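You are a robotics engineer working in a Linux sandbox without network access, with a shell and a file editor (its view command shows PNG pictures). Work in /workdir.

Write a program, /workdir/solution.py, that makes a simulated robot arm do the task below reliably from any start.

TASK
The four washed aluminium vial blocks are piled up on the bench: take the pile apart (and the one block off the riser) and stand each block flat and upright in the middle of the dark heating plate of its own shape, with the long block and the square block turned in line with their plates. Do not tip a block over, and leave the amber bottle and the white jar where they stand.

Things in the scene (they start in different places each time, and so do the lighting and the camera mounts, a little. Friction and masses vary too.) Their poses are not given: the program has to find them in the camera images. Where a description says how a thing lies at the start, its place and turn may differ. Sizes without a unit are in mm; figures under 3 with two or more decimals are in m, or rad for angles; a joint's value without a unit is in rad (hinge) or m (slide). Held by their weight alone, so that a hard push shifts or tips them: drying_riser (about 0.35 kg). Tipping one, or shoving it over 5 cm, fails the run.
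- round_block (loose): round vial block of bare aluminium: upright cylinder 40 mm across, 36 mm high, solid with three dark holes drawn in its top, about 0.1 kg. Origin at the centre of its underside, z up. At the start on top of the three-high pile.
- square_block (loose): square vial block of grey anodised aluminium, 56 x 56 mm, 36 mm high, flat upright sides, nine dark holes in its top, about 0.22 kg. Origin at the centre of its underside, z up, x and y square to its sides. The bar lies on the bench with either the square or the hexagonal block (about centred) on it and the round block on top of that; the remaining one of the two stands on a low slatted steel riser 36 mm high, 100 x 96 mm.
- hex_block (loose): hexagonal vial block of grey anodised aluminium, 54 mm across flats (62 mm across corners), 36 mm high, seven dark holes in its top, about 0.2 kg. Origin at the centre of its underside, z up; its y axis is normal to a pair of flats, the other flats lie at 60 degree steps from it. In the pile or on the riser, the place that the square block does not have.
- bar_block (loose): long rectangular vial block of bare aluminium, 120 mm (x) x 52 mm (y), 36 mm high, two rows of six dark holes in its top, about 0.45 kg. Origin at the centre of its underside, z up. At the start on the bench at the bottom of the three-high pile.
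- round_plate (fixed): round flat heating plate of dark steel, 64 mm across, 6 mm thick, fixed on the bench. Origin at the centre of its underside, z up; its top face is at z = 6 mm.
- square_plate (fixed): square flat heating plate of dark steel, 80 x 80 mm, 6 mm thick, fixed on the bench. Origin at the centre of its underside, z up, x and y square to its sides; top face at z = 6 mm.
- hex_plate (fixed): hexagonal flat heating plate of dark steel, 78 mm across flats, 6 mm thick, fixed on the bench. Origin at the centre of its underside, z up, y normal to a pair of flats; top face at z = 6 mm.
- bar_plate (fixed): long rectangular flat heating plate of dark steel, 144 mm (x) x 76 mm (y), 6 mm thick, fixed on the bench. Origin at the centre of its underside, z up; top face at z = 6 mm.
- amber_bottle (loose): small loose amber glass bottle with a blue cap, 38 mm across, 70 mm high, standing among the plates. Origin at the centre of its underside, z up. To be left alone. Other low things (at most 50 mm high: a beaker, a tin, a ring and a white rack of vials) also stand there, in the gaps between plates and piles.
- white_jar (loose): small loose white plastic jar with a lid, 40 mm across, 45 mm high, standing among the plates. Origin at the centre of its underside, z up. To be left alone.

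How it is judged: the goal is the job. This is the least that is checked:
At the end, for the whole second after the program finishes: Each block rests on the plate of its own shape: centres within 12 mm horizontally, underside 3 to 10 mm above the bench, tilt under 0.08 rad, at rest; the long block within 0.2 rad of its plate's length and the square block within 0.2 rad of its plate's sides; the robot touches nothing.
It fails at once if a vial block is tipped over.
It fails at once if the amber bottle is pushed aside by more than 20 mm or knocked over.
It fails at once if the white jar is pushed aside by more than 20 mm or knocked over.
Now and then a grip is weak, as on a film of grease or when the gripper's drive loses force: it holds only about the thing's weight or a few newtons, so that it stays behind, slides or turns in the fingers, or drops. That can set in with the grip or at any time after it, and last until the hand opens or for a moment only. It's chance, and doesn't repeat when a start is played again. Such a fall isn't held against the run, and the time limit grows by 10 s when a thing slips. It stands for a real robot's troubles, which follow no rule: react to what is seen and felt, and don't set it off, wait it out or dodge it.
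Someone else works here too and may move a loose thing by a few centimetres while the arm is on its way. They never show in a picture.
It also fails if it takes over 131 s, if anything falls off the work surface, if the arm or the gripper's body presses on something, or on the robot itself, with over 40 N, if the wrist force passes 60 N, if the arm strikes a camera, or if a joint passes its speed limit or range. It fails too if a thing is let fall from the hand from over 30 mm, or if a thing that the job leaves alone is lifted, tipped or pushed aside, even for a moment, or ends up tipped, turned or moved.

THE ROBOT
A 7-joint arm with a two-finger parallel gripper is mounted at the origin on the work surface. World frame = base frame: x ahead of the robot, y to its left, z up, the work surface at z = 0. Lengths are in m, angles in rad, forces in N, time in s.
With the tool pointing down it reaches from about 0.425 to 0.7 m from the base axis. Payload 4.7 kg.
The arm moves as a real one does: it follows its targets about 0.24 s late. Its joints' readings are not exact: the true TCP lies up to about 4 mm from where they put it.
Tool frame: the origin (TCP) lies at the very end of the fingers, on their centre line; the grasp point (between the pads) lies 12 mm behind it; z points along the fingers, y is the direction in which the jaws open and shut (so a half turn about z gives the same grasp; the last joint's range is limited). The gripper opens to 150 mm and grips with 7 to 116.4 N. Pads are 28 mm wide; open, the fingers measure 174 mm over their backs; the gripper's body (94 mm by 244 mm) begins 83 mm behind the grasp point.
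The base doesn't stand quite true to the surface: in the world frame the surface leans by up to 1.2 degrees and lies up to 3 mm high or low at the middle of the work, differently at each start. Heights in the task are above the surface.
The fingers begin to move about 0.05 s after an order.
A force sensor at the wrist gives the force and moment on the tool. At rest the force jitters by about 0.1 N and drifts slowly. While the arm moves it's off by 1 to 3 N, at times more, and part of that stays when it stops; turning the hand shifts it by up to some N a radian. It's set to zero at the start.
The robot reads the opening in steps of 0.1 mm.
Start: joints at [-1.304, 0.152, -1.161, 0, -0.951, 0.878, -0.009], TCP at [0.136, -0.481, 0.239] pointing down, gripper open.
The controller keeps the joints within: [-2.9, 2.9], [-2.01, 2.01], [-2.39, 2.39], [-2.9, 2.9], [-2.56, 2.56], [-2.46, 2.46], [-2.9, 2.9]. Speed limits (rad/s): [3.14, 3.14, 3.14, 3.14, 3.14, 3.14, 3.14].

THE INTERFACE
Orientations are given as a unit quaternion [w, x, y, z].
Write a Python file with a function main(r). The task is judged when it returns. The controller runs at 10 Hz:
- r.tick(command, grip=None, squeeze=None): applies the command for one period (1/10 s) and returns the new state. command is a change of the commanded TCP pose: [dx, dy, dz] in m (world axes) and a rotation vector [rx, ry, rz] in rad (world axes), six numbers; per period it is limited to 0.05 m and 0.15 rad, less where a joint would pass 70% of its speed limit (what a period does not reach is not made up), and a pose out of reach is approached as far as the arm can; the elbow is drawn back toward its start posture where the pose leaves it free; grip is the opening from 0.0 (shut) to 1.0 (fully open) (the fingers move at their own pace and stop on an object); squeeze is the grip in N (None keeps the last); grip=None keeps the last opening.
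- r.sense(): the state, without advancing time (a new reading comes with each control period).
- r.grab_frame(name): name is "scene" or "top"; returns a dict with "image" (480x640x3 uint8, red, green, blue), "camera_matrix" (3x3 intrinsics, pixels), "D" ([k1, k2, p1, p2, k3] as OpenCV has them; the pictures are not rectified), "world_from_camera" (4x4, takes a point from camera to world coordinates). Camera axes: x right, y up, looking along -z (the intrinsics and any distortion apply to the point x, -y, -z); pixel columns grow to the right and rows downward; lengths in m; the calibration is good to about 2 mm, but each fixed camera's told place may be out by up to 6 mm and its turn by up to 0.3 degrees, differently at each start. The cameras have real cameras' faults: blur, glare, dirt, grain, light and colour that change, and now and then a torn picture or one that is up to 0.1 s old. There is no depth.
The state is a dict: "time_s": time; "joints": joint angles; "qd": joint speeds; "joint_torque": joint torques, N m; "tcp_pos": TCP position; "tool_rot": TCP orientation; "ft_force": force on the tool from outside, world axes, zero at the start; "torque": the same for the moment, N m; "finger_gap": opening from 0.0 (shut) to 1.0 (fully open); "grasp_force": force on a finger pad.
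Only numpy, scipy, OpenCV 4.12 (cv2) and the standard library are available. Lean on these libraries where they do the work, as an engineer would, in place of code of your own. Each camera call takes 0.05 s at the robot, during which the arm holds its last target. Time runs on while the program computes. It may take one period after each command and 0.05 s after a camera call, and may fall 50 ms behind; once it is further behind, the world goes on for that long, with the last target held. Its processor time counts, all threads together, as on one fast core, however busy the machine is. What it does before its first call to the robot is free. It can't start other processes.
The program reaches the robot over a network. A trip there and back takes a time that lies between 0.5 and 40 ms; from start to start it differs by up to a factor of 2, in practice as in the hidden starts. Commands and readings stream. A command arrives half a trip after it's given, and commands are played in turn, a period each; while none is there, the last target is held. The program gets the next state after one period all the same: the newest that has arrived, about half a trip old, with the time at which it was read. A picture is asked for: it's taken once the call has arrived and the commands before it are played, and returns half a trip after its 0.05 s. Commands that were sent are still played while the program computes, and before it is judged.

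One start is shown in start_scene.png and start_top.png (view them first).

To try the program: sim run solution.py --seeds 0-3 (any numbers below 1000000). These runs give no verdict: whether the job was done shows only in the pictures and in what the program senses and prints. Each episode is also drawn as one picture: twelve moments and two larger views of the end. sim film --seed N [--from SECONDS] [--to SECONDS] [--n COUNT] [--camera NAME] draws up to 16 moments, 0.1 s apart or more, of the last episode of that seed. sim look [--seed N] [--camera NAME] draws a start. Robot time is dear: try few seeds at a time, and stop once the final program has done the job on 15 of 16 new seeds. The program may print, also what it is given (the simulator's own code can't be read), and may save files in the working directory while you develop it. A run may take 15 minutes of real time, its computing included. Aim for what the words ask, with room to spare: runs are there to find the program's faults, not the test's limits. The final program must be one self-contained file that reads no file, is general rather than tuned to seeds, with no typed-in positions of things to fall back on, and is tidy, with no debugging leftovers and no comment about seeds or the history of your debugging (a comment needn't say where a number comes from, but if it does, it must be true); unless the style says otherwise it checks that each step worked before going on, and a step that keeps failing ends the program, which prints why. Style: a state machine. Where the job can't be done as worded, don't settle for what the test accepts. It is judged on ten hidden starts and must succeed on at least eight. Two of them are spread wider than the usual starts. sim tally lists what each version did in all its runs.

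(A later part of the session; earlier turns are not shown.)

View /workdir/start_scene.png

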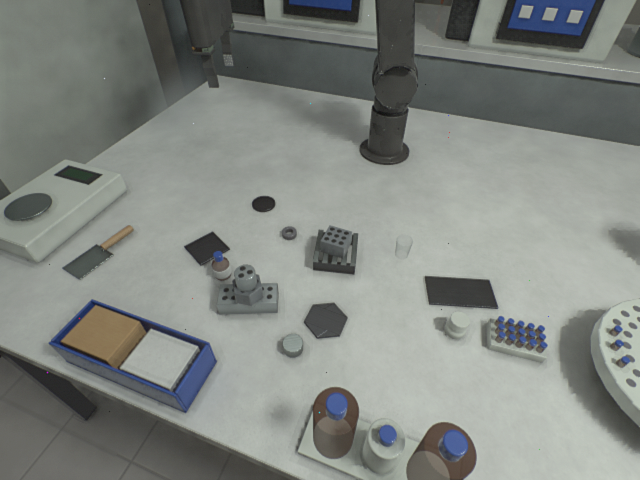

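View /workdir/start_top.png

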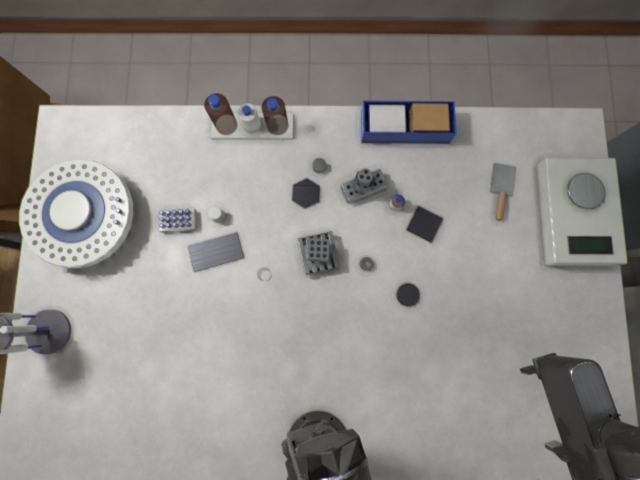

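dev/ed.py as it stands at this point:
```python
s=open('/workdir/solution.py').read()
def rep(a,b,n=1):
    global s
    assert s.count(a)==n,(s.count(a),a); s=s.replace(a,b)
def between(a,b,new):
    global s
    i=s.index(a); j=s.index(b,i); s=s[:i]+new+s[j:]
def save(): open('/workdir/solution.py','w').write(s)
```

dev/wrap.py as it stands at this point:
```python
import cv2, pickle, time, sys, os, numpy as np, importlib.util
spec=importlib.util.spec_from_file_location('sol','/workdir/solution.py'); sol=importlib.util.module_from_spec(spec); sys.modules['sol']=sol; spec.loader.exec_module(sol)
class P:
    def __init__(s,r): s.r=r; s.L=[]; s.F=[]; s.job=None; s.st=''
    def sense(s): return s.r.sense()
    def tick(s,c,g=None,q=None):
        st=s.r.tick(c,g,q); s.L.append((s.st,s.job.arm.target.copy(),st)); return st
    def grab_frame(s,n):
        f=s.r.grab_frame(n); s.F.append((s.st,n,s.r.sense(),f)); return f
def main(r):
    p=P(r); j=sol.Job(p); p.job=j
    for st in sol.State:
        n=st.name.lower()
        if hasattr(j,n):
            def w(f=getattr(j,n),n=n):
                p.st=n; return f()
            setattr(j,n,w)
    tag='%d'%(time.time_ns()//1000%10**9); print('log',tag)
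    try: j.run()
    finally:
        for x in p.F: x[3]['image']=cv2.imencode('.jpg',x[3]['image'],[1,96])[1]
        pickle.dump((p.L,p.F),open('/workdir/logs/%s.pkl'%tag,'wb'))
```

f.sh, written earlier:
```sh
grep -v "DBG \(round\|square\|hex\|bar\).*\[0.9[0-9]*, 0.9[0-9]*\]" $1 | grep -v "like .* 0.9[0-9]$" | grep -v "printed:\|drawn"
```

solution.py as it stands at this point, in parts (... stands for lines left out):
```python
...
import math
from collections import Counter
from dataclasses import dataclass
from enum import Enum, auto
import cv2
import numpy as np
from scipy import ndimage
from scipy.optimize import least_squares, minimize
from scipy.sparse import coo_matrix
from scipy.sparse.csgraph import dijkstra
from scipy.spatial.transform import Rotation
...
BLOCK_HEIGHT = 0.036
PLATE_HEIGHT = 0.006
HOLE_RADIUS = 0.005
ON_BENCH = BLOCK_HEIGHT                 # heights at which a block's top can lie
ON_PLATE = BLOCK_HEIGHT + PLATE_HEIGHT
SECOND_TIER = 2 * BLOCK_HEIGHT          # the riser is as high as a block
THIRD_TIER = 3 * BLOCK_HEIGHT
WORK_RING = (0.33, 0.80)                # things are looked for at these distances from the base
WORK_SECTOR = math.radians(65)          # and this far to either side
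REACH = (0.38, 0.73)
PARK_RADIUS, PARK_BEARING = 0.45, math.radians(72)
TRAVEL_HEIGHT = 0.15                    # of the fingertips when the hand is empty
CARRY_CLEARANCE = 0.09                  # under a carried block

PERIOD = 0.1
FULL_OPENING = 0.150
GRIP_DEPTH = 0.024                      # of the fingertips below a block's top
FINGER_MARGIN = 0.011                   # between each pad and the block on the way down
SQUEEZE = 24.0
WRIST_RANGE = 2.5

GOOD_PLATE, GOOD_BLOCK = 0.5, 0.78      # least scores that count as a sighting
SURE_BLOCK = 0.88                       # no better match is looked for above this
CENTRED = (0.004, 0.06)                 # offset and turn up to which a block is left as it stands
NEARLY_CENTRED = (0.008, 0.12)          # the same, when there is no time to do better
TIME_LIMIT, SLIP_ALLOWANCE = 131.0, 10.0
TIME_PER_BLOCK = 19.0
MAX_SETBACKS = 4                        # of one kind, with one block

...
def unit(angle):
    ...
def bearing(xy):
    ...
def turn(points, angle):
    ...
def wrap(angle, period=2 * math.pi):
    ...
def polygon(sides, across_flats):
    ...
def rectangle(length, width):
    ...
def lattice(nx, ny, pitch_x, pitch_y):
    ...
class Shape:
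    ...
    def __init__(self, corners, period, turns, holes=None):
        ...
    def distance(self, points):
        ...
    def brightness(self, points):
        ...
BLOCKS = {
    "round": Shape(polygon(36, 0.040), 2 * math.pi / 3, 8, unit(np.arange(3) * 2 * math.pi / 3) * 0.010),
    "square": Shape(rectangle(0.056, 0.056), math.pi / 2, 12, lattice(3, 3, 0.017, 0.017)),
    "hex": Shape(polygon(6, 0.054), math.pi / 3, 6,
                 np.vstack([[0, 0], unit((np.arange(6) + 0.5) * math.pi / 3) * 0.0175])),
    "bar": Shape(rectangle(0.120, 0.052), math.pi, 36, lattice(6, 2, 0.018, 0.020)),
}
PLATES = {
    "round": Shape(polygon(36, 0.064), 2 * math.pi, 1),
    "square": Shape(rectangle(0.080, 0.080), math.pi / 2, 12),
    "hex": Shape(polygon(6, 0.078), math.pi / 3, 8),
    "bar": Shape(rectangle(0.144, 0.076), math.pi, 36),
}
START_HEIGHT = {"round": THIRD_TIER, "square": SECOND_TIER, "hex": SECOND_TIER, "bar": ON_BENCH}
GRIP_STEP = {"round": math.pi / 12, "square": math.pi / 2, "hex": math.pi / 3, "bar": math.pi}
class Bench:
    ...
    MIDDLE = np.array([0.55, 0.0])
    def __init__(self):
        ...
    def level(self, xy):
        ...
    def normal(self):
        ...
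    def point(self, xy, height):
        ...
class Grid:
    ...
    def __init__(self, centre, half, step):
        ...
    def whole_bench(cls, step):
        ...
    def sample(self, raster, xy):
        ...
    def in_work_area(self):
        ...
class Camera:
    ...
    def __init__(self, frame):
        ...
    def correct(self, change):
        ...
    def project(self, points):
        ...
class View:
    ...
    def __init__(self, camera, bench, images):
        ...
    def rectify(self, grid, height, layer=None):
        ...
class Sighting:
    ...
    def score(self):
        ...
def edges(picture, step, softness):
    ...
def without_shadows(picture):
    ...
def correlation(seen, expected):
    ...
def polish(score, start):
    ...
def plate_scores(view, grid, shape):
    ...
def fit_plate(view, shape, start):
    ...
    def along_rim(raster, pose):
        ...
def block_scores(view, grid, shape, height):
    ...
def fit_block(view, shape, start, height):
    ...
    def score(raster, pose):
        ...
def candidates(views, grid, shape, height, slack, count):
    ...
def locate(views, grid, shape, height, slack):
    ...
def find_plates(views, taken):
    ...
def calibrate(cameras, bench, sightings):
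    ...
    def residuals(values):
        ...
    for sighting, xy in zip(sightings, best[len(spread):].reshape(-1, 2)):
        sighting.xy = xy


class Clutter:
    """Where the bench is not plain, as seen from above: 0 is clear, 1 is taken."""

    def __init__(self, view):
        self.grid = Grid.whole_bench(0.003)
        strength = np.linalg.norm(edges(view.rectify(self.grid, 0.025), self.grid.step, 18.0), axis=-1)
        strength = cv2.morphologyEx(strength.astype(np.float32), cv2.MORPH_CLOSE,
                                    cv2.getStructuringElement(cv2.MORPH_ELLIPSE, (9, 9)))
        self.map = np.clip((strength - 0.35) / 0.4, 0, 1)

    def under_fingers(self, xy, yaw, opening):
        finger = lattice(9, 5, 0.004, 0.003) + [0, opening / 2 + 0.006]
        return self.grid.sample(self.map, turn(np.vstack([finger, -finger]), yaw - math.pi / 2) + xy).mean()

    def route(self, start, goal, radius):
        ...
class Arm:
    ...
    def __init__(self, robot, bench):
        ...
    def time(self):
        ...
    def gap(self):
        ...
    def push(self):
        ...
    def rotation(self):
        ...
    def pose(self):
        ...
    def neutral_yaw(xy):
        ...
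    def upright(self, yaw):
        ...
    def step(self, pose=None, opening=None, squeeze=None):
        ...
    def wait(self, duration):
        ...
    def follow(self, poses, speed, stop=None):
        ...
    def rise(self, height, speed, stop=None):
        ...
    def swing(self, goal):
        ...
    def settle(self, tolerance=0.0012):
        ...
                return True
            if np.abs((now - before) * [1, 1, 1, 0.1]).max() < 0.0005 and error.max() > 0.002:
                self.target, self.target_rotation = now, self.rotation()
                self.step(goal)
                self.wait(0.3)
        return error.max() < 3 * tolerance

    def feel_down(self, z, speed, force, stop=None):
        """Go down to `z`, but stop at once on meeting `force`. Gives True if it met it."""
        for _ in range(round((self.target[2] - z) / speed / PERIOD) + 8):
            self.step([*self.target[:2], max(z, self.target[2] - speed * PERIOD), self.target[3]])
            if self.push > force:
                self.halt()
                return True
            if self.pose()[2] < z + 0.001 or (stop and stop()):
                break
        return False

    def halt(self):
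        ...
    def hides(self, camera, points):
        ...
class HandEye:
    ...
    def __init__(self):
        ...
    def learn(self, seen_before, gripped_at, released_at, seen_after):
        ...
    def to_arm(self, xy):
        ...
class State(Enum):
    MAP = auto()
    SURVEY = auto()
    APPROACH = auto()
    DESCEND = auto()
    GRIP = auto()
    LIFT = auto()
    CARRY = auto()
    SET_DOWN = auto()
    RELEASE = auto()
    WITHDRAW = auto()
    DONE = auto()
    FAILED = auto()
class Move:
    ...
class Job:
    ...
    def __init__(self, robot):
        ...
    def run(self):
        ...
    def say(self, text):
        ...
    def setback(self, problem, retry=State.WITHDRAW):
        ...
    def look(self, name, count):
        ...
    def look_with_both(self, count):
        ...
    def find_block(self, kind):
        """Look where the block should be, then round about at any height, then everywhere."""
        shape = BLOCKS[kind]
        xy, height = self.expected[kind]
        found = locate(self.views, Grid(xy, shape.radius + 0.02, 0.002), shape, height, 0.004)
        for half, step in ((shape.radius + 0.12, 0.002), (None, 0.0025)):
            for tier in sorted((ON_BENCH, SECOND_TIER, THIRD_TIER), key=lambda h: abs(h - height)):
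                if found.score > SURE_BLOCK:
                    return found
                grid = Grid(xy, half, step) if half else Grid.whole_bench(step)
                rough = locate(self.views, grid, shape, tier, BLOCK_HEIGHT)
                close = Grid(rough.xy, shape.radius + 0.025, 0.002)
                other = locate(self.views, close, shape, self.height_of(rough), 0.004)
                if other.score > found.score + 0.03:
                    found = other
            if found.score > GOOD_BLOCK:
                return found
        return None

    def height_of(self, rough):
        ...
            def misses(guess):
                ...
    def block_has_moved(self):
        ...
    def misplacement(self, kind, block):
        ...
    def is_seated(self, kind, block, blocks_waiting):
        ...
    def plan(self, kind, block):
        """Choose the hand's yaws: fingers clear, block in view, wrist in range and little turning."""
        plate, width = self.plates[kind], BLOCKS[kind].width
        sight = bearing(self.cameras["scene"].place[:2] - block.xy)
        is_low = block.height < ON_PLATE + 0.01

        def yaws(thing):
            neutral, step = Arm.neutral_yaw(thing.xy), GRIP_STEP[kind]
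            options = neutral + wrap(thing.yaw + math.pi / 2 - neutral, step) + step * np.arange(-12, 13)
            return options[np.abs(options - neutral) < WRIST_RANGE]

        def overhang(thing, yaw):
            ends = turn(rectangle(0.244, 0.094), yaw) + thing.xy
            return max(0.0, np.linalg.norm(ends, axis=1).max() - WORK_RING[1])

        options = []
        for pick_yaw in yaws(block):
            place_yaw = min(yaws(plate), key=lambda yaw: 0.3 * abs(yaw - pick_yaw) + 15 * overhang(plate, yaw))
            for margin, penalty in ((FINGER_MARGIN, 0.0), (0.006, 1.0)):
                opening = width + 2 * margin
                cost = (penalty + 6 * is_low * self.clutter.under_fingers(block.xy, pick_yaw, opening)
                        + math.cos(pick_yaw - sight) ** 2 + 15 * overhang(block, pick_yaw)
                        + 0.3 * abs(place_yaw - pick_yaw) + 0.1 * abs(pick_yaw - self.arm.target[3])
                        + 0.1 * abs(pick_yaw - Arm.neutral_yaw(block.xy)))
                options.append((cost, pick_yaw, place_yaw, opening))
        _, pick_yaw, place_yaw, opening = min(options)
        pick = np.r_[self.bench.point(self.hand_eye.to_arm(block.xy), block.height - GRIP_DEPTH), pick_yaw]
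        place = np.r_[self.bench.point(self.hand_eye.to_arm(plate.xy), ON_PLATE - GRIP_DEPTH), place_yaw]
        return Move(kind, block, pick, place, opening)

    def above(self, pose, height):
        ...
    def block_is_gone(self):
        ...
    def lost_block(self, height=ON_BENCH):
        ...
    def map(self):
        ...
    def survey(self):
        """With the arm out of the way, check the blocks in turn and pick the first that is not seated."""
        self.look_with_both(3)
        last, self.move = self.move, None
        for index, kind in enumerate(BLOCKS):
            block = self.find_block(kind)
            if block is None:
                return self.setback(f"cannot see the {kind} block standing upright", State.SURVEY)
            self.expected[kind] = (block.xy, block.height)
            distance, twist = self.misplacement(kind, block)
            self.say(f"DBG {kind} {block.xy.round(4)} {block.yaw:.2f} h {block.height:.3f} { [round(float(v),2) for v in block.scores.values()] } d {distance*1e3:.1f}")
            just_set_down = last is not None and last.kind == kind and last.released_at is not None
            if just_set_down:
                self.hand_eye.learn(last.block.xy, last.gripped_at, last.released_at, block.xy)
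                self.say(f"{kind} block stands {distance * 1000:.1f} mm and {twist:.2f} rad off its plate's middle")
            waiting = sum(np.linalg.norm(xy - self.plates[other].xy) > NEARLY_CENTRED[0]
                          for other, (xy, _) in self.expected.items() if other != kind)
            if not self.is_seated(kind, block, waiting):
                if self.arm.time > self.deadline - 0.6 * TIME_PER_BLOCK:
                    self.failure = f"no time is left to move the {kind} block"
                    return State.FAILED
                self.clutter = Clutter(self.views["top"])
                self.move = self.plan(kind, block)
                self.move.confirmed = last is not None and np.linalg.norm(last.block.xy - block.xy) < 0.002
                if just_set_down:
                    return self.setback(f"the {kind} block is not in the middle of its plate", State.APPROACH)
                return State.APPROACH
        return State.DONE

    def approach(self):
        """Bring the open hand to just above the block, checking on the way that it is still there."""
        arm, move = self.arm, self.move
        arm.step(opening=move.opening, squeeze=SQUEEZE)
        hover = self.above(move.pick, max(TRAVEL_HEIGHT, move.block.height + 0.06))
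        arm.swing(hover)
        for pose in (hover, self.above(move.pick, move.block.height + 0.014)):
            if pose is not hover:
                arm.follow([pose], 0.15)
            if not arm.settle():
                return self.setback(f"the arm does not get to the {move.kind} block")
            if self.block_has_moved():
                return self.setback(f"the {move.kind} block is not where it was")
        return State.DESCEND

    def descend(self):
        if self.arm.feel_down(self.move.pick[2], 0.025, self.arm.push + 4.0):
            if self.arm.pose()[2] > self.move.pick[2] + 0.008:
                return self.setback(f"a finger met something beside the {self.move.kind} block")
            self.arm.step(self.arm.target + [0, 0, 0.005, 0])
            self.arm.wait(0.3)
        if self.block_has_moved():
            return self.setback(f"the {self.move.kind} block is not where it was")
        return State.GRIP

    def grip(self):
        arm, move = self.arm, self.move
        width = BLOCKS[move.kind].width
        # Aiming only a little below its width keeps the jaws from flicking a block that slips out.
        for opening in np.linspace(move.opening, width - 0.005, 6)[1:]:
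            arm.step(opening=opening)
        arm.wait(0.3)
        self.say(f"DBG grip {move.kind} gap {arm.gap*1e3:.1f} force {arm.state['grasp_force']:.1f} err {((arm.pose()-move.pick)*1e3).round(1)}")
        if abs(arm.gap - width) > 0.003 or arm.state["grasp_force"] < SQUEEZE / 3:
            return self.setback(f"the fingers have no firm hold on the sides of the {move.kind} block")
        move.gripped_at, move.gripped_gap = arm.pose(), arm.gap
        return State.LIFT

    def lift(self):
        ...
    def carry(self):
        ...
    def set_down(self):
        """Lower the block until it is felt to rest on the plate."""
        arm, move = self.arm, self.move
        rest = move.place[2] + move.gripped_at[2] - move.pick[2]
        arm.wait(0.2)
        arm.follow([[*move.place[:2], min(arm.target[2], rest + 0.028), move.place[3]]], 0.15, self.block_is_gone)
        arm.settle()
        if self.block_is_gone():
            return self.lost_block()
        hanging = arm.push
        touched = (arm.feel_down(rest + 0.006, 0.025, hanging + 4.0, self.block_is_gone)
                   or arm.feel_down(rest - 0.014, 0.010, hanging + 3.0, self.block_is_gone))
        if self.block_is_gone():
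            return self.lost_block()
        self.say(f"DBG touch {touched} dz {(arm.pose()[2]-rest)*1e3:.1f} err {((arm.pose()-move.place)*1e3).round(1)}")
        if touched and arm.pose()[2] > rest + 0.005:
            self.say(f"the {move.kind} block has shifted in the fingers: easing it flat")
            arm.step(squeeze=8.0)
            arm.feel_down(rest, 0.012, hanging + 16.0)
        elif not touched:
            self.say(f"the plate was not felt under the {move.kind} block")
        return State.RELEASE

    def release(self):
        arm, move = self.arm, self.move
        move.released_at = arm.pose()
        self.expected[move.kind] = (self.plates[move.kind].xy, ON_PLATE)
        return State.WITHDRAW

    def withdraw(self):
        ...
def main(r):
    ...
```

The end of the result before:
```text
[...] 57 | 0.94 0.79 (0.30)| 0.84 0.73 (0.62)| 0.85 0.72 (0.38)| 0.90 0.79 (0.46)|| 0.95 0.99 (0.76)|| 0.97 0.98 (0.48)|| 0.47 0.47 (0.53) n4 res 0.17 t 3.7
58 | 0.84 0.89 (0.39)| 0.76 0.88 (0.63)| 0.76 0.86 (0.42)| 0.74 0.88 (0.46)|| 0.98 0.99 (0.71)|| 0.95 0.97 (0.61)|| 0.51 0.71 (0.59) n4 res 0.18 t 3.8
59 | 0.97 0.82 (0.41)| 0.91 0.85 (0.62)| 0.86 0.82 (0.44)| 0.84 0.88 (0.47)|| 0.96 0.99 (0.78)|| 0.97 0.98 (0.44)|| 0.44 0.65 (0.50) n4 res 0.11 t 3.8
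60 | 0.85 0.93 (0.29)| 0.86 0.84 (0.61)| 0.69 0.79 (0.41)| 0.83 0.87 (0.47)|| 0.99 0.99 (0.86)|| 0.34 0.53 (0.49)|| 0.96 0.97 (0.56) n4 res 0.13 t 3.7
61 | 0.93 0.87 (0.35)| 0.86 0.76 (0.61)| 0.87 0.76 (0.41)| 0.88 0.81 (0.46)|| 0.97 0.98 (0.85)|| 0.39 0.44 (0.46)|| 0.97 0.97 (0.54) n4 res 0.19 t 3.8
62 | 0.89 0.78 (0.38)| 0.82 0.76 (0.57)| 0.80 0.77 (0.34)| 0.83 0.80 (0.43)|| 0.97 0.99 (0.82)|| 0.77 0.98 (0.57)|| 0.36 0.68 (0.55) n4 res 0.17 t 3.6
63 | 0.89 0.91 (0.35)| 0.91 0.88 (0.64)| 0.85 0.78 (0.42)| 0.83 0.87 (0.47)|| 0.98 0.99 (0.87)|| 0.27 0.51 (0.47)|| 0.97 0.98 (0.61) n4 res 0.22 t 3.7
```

```bash
cd /workdir/dev; python3 - <<'E'
from ed import *
rep("SQUEEZE = 24.0","SQUEEZE = 20.0                          # a block that is pressed too hard slides before the wrist is overloaded")
between("GOOD_PLATE, GOOD_BLOCK","CENTRED = ",'''GOOD_PLATE, GOOD_BLOCK = 0.55, 0.78     # least scores that count as a sighting
SURE_AS_EXPECTED, SURE = 0.86, 0.92     # scores above which no better match for a block is looked for
''')
rep('''shape, height, 0.004)
        for half, step''','''shape, height, 0.004)
        if found.score > SURE_AS_EXPECTED:
            return found
        for half, step''')
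rep("SURE_BLOCK","SURE")
between("    def feel_down","    def halt",'''    def lower(self, pose, force):
        """Go briskly down to `pose` and settle there, unless `force` is met. Gives True if it was."""
        if not self.follow([pose], 0.12, lambda: self.push > force):
            self.halt()
            return True
        return self.feel_down(pose[2], 0.12, force)

    def feel_down(self, z, speed, force):
        """Go down to `z`, but stop at once on meeting `force`. Gives True if it met it."""
        for _ in range(round((self.target[2] - z) / speed / PERIOD) + 8):
            if self.push > force or self.pose()[2] < z + 0.001:
                break
            self.step([*self.target[:2], max(z, self.target[2] - speed * PERIOD), self.target[3]])
        if self.push > force:
            self.halt()
            return True
        return False

''')
between("        for pose in (hover,","    def descend",'''        if not arm.settle():
            return self.setback(f"the arm does not get to the {move.kind} block")
        if self.block_has_moved():
            return self.setback(f"the {move.kind} block is not where it was")
        return State.DESCEND

''')
rep('"""Bring the open hand to just above the block, checking on the way that it is still there."""','"""Bring the open hand over the block and check that it is still there."""')
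between("    def descend","    def grip",'''    def descend(self):
        """Lower the fingers round the block by feel, looking again just above it and at the end."""
        arm, move = self.arm, self.move
        free = arm.push
        if arm.lower(self.above(move.pick, move.block.height + 0.014), free + 8.0):
            return self.setback(f"the hand met something above the {move.kind} block")
        if self.block_has_moved():
            return self.setback(f"the {move.kind} block is not where it was")
        if arm.feel_down(move.pick[2], 0.025, arm.push + 4.0):
            if arm.pose()[2] > move.pick[2] + 0.008:
                return self.setback(f"a finger met something beside the {move.kind} block")
            arm.step(arm.target + [0, 0, 0.005, 0])     # the fingertips found what the block stands on
            arm.wait(0.4)
        if self.block_has_moved():
            return self.setback(f"the {move.kind} block is not where it was")
        return State.GRIP

''')
between("        arm.wait(0.2)\n        arm.follow([[*move.place","    def release",'''        arm.settle(0.002)
        if self.block_is_gone():
            return self.lost_block()
        hanging = arm.push
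        touched = (arm.lower([*move.place[:2], min(arm.target[2], rest + 0.028), move.place[3]], hanging + 8.0)
                   or (not self.block_is_gone() and arm.feel_down(rest + 0.006, 0.025, arm.push + 4.0))
                   or (not self.block_is_gone() and arm.feel_down(rest - 0.014, 0.010, hanging + 3.5)))
        if self.block_is_gone():
            return self.lost_block(ON_PLATE)
        self.say(f"DBG touch {touched} dz {(arm.pose()[2]-rest)*1e3:.1f} err {((arm.pose()-move.place)*1e3).round(1)}")
        if not touched:
            self.say(f"the plate was not felt under the {move.kind} block")
        elif arm.pose()[2] > rest + 0.006:
            self.say(f"the {move.kind} block has shifted in the fingers: easing it flat")
            self.deadline += 0
            arm.step(squeeze=7.0)
            arm.wait(0.2)
            arm.feel_down(rest, 0.012, hanging + 12.0)
        return State.RELEASE

'''.replace("            self.deadline += 0\n",""))
rep('''    def __init__(self, view):
        self.grid = Grid.whole_bench(0.003)''','''    def __init__(self, view, plates):
        self.grid = Grid.whole_bench(0.003)''')
rep('''/ 0.4, 0, 1)
''','''/ 0.4, 0, 1)
        self.raised = self.map.copy()       # the fingertips stay above the plates
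        for kind, plate in plates.items():
            near = np.linalg.norm(self.grid.xy - plate.xy, axis=-1) < PLATES[kind].radius + 0.02
            self.raised[near] *= PLATES[kind].distance(turn(self.grid.xy[near] - plate.xy, -plate.yaw)) > 0.012
''')
rep("return self.grid.sample(self.map, turn(np.vstack","return self.grid.sample(self.raised, turn(np.vstack")
rep('Clutter(self.views["top"])','Clutter(self.views["top"], self.plates)')
between("        def overhang","        _, pick_yaw",'''        def awkwardness(thing, yaw, opening, is_low):
            body = turn(rectangle(0.244, 0.094), yaw) + thing.xy
            overhang = max(0.0, np.linalg.norm(body, axis=1).max() - WORK_RING[1])
            return (15 * overhang + 0.1 * abs(yaw - Arm.neutral_yaw(thing.xy))
                    + (6 * self.clutter.under_fingers(thing.xy, yaw, opening) if is_low else 0))

        placings = [(awkwardness(plate, yaw, width + 2 * FINGER_MARGIN, True), yaw) for yaw in yaws(plate)]
        options = []
        for pick_yaw in yaws(block):
            placing, place_yaw = min((cost + 0.3 * abs(yaw - pick_yaw), yaw) for cost, yaw in placings)
            for margin, penalty in ((FINGER_MARGIN, 0.0), (0.007, 1.0)):
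                opening = width + 2 * margin
                cost = (penalty + placing + awkwardness(block, pick_yaw, opening, block.height < ON_PLATE + 0.015)
                        + math.cos(pick_yaw - sight) ** 2 + 0.1 * abs(pick_yaw - self.arm.target[3]))
                options.append((cost, pick_yaw, place_yaw, opening))
''')
rep("        is_low = block.height < ON_PLATE + 0.01\n","")
rep("        return Move(kind, block, pick, place, opening)","        self.say(f'DBG plan {pick.round(3)} {place.round(3)} {opening:.3f}')\n        return Move(kind, block, pick, place, opening)")
save()
E
cd ..; time sim run dev/wrap.py --seeds 8,10-12 > r.txt || true; sed -i 's/"printed:/"DBG plan\\|DBG grip.*force 20.0\\|printed:/' dev/f.sh; sh dev/f.sh r.txt
```

View /workdir/pics/a.png

View /workdir/pics/b.png

```text
seed 8: ran (106.12 s, 5.67 s of it while the program computed)
  peaks (forces smoothed over 0.04 s; joint_speed as a share of its limit): {'wrist_N': 14.83, 'joint_speed': 0.43}
    log 825008805
     18.5 s  DBG touch True dz -0.3 err [ 0.1 -1.9 -0.1  0.8]
     22.5 s  round block stands 3.3 mm and 0.00 rad off its plate's middle
     31.6 s  DBG grip square gap 56.0 force 19.9 err [-0.1 -1.5 -0.1 -0.5]
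     38.6 s  DBG touch True dz 1.3 err [-0.3 -1.4  1.2 -0.3]
     41.7 s  square block stands 1.7 mm and 0.00 rad off its plate's middle
     50.3 s  DBG grip hex gap 54.0 force 5.2 err [-0.3 -1.5 -0.2 -1. ]
     50.3 s  the fingers have no firm hold on the sides of the hex block
     68.0 s  DBG touch True dz -1.2 err [-0.3 -1.6 -1.4 -0.5]
     71.7 s  DBG hex [ 0.6106 -0.3157] 0.13 h 0.042 [0.77, 0.97] d 1.0
     71.7 s  hex block stands 1.0 mm and 0.01 rad off its plate's middle
     82.5 s  the bar block slipped out of the fingers
     86.2 s  DBG hex [ 0.6106 -0.3157] 0.14 h 0.042 [0.77, 0.97] d 1.0
     93.6 s  DBG grip bar gap 52.0 force 19.9 err [-1.1 -1.9 -0.1 -0.2]
    101.0 s  DBG touch True dz -0.9 err [-0.3 -1.6 -1.  -0.6]
    104.4 s  DBG hex [ 0.6106 -0.3157] 0.14 h 0.042 [0.78, 0.97] d 1.0
    104.7 s  DBG bar [ 0.4909 -0.3314] 1.47 h 0.042 [0.86, 0.98] d 2.4
    104.7 s  bar block stands 2.4 mm and 0.00 rad off its plate's middle
    104.7 s  done: all four blocks stand on their plates
seed 10: ran (101.09 s, 5.47 s of it while the program computed)
  peaks (forces smoothed over 0.04 s; joint_speed as a share of its limit): {'wrist_N': 6.87, 'joint_speed': 0.29}
    log 825270423
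     20.0 s  DBG touch True dz -0.2 err [-0.3 -0.8 -0.3 -0.9]
     23.1 s  round block stands 1.6 mm and 0.00 rad off its plate's middle
     30.0 s  DBG grip square gap 56.0 force 7.9 err [-0.3 -1.4 -0.1 -0.6]
     31.1 s  the square block slipped out of the fingers
     46.4 s  DBG touch True dz -0.5 err [-0.1 -1.  -0.7 -0.9]
     50.0 s  square block stands 2.0 mm and 0.01 rad off its plate's middle
     64.8 s  DBG touch True dz 1.1 err [-0.2 -1.   1.2 -0.5]
     68.4 s  hex block stands 2.7 mm and 0.01 rad off its plate's middle
     76.4 s  DBG grip bar gap 52.0 force 16.4 err [-0.9  1.9  0.4  1.5]
     77.5 s  the bar block slipped out of the fingers
     95.5 s  DBG touch True dz -0.3 err [0.4 1.6 0.1 1.2]
     99.7 s  bar block stands 3.3 mm and 0.00 rad off its plate's middle
     99.7 s  done: all four blocks stand on their plates
seed 11: ran (78.77 s, 4.69 s of it while the program computed)
  peaks (forces smoothed over 0.04 s; joint_speed as a share of its limit): {'wrist_N': 17.38, 'joint_speed': 0.31}
    log 825020831
      8.7 s  DBG look vis 1.00 like 1.00 1.00
     10.7 s  DBG look vis 0.31 like 1.00 1.00
     18.4 s  DBG touch True dz -2.5 err [ 0.6  0.9 -2.4  1.5]
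     21.7 s  round block stands 1.0 mm and 0.00 rad off its plate's middle
     35.8 s  DBG touch True dz -0.1 err [0.7 0.9 0.1 1.3]
     39.5 s  square block stands 0.6 mm and 0.00 rad off its plate's middle
     39.5 s  DBG hex [0.5636 0.0885] 0.64 h 0.072 [0.87, 0.96] d 207.1
     52.5 s  DBG touch True dz 0.7 err [0.7 1.  0.8 1.2]
     56.1 s  hex block stands 3.1 mm and 0.00 rad off its plate's middle
     73.8 s  DBG touch True dz -1.6 err [-0.7  1.1 -1.4 -0.8]
     77.4 s  bar block stands 1.5 mm and 0.01 rad off its plate's middle
     77.4 s  done: all four blocks stand on their plates
seed 12: ran (75.66 s, 5.08 s of it while the program computed)
  peaks (forces smoothed over 0.04 s; joint_speed as a share of its limit): {'wrist_N': 9.9, 'joint_speed': 0.36}
    log 825020698
     19.4 s  DBG touch True dz 0.9 err [ 0.2 -0.3  0.6  0.9]
     23.5 s  round block stands 1.3 mm and 0.00 rad off its plate's middle
     28.1 s  DBG look vis 1.00 like 0.88 0.88
     28.1 s  DBG   best 0.86 [ 0.7 -0.1]
     30.0 s  DBG look vis 0.71 like 0.80 0.80
     30.0 s  DBG   best 0.86 [0.9 0.1]
     36.8 s  DBG touch True dz -0.1 err [ 0.1 -0.3 -0.4 -0.1]
     39.8 s  square block stands 2.4 mm and 0.00 rad off its plate's middle
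     46.3 s  DBG grip hex gap 54.0 force 19.9 err [ 0.2  0.3 -0.3  0.9]
     52.7 s  DBG touch True dz -0.4 err [ 0.5 -0.1 -0.7 -4. ]
     56.2 s  hex block stands 1.5 mm and 0.01 rad off its plate's middle
     62.5 s  DBG grip bar gap 52.0 force 19.9 err [ 0.  -0.2 -0.3  1.4]
     70.9 s  DBG touch True dz 1.2 err [0.4 0.4 0.9 4.1]
     74.2 s  bar block stands 3.0 mm and 0.00 rad off its plate's middle
     74.2 s  done: all four blocks stand on their plates
4 run

real	2m46.529s
user	0m0.029s
sys	0m0.004s
```

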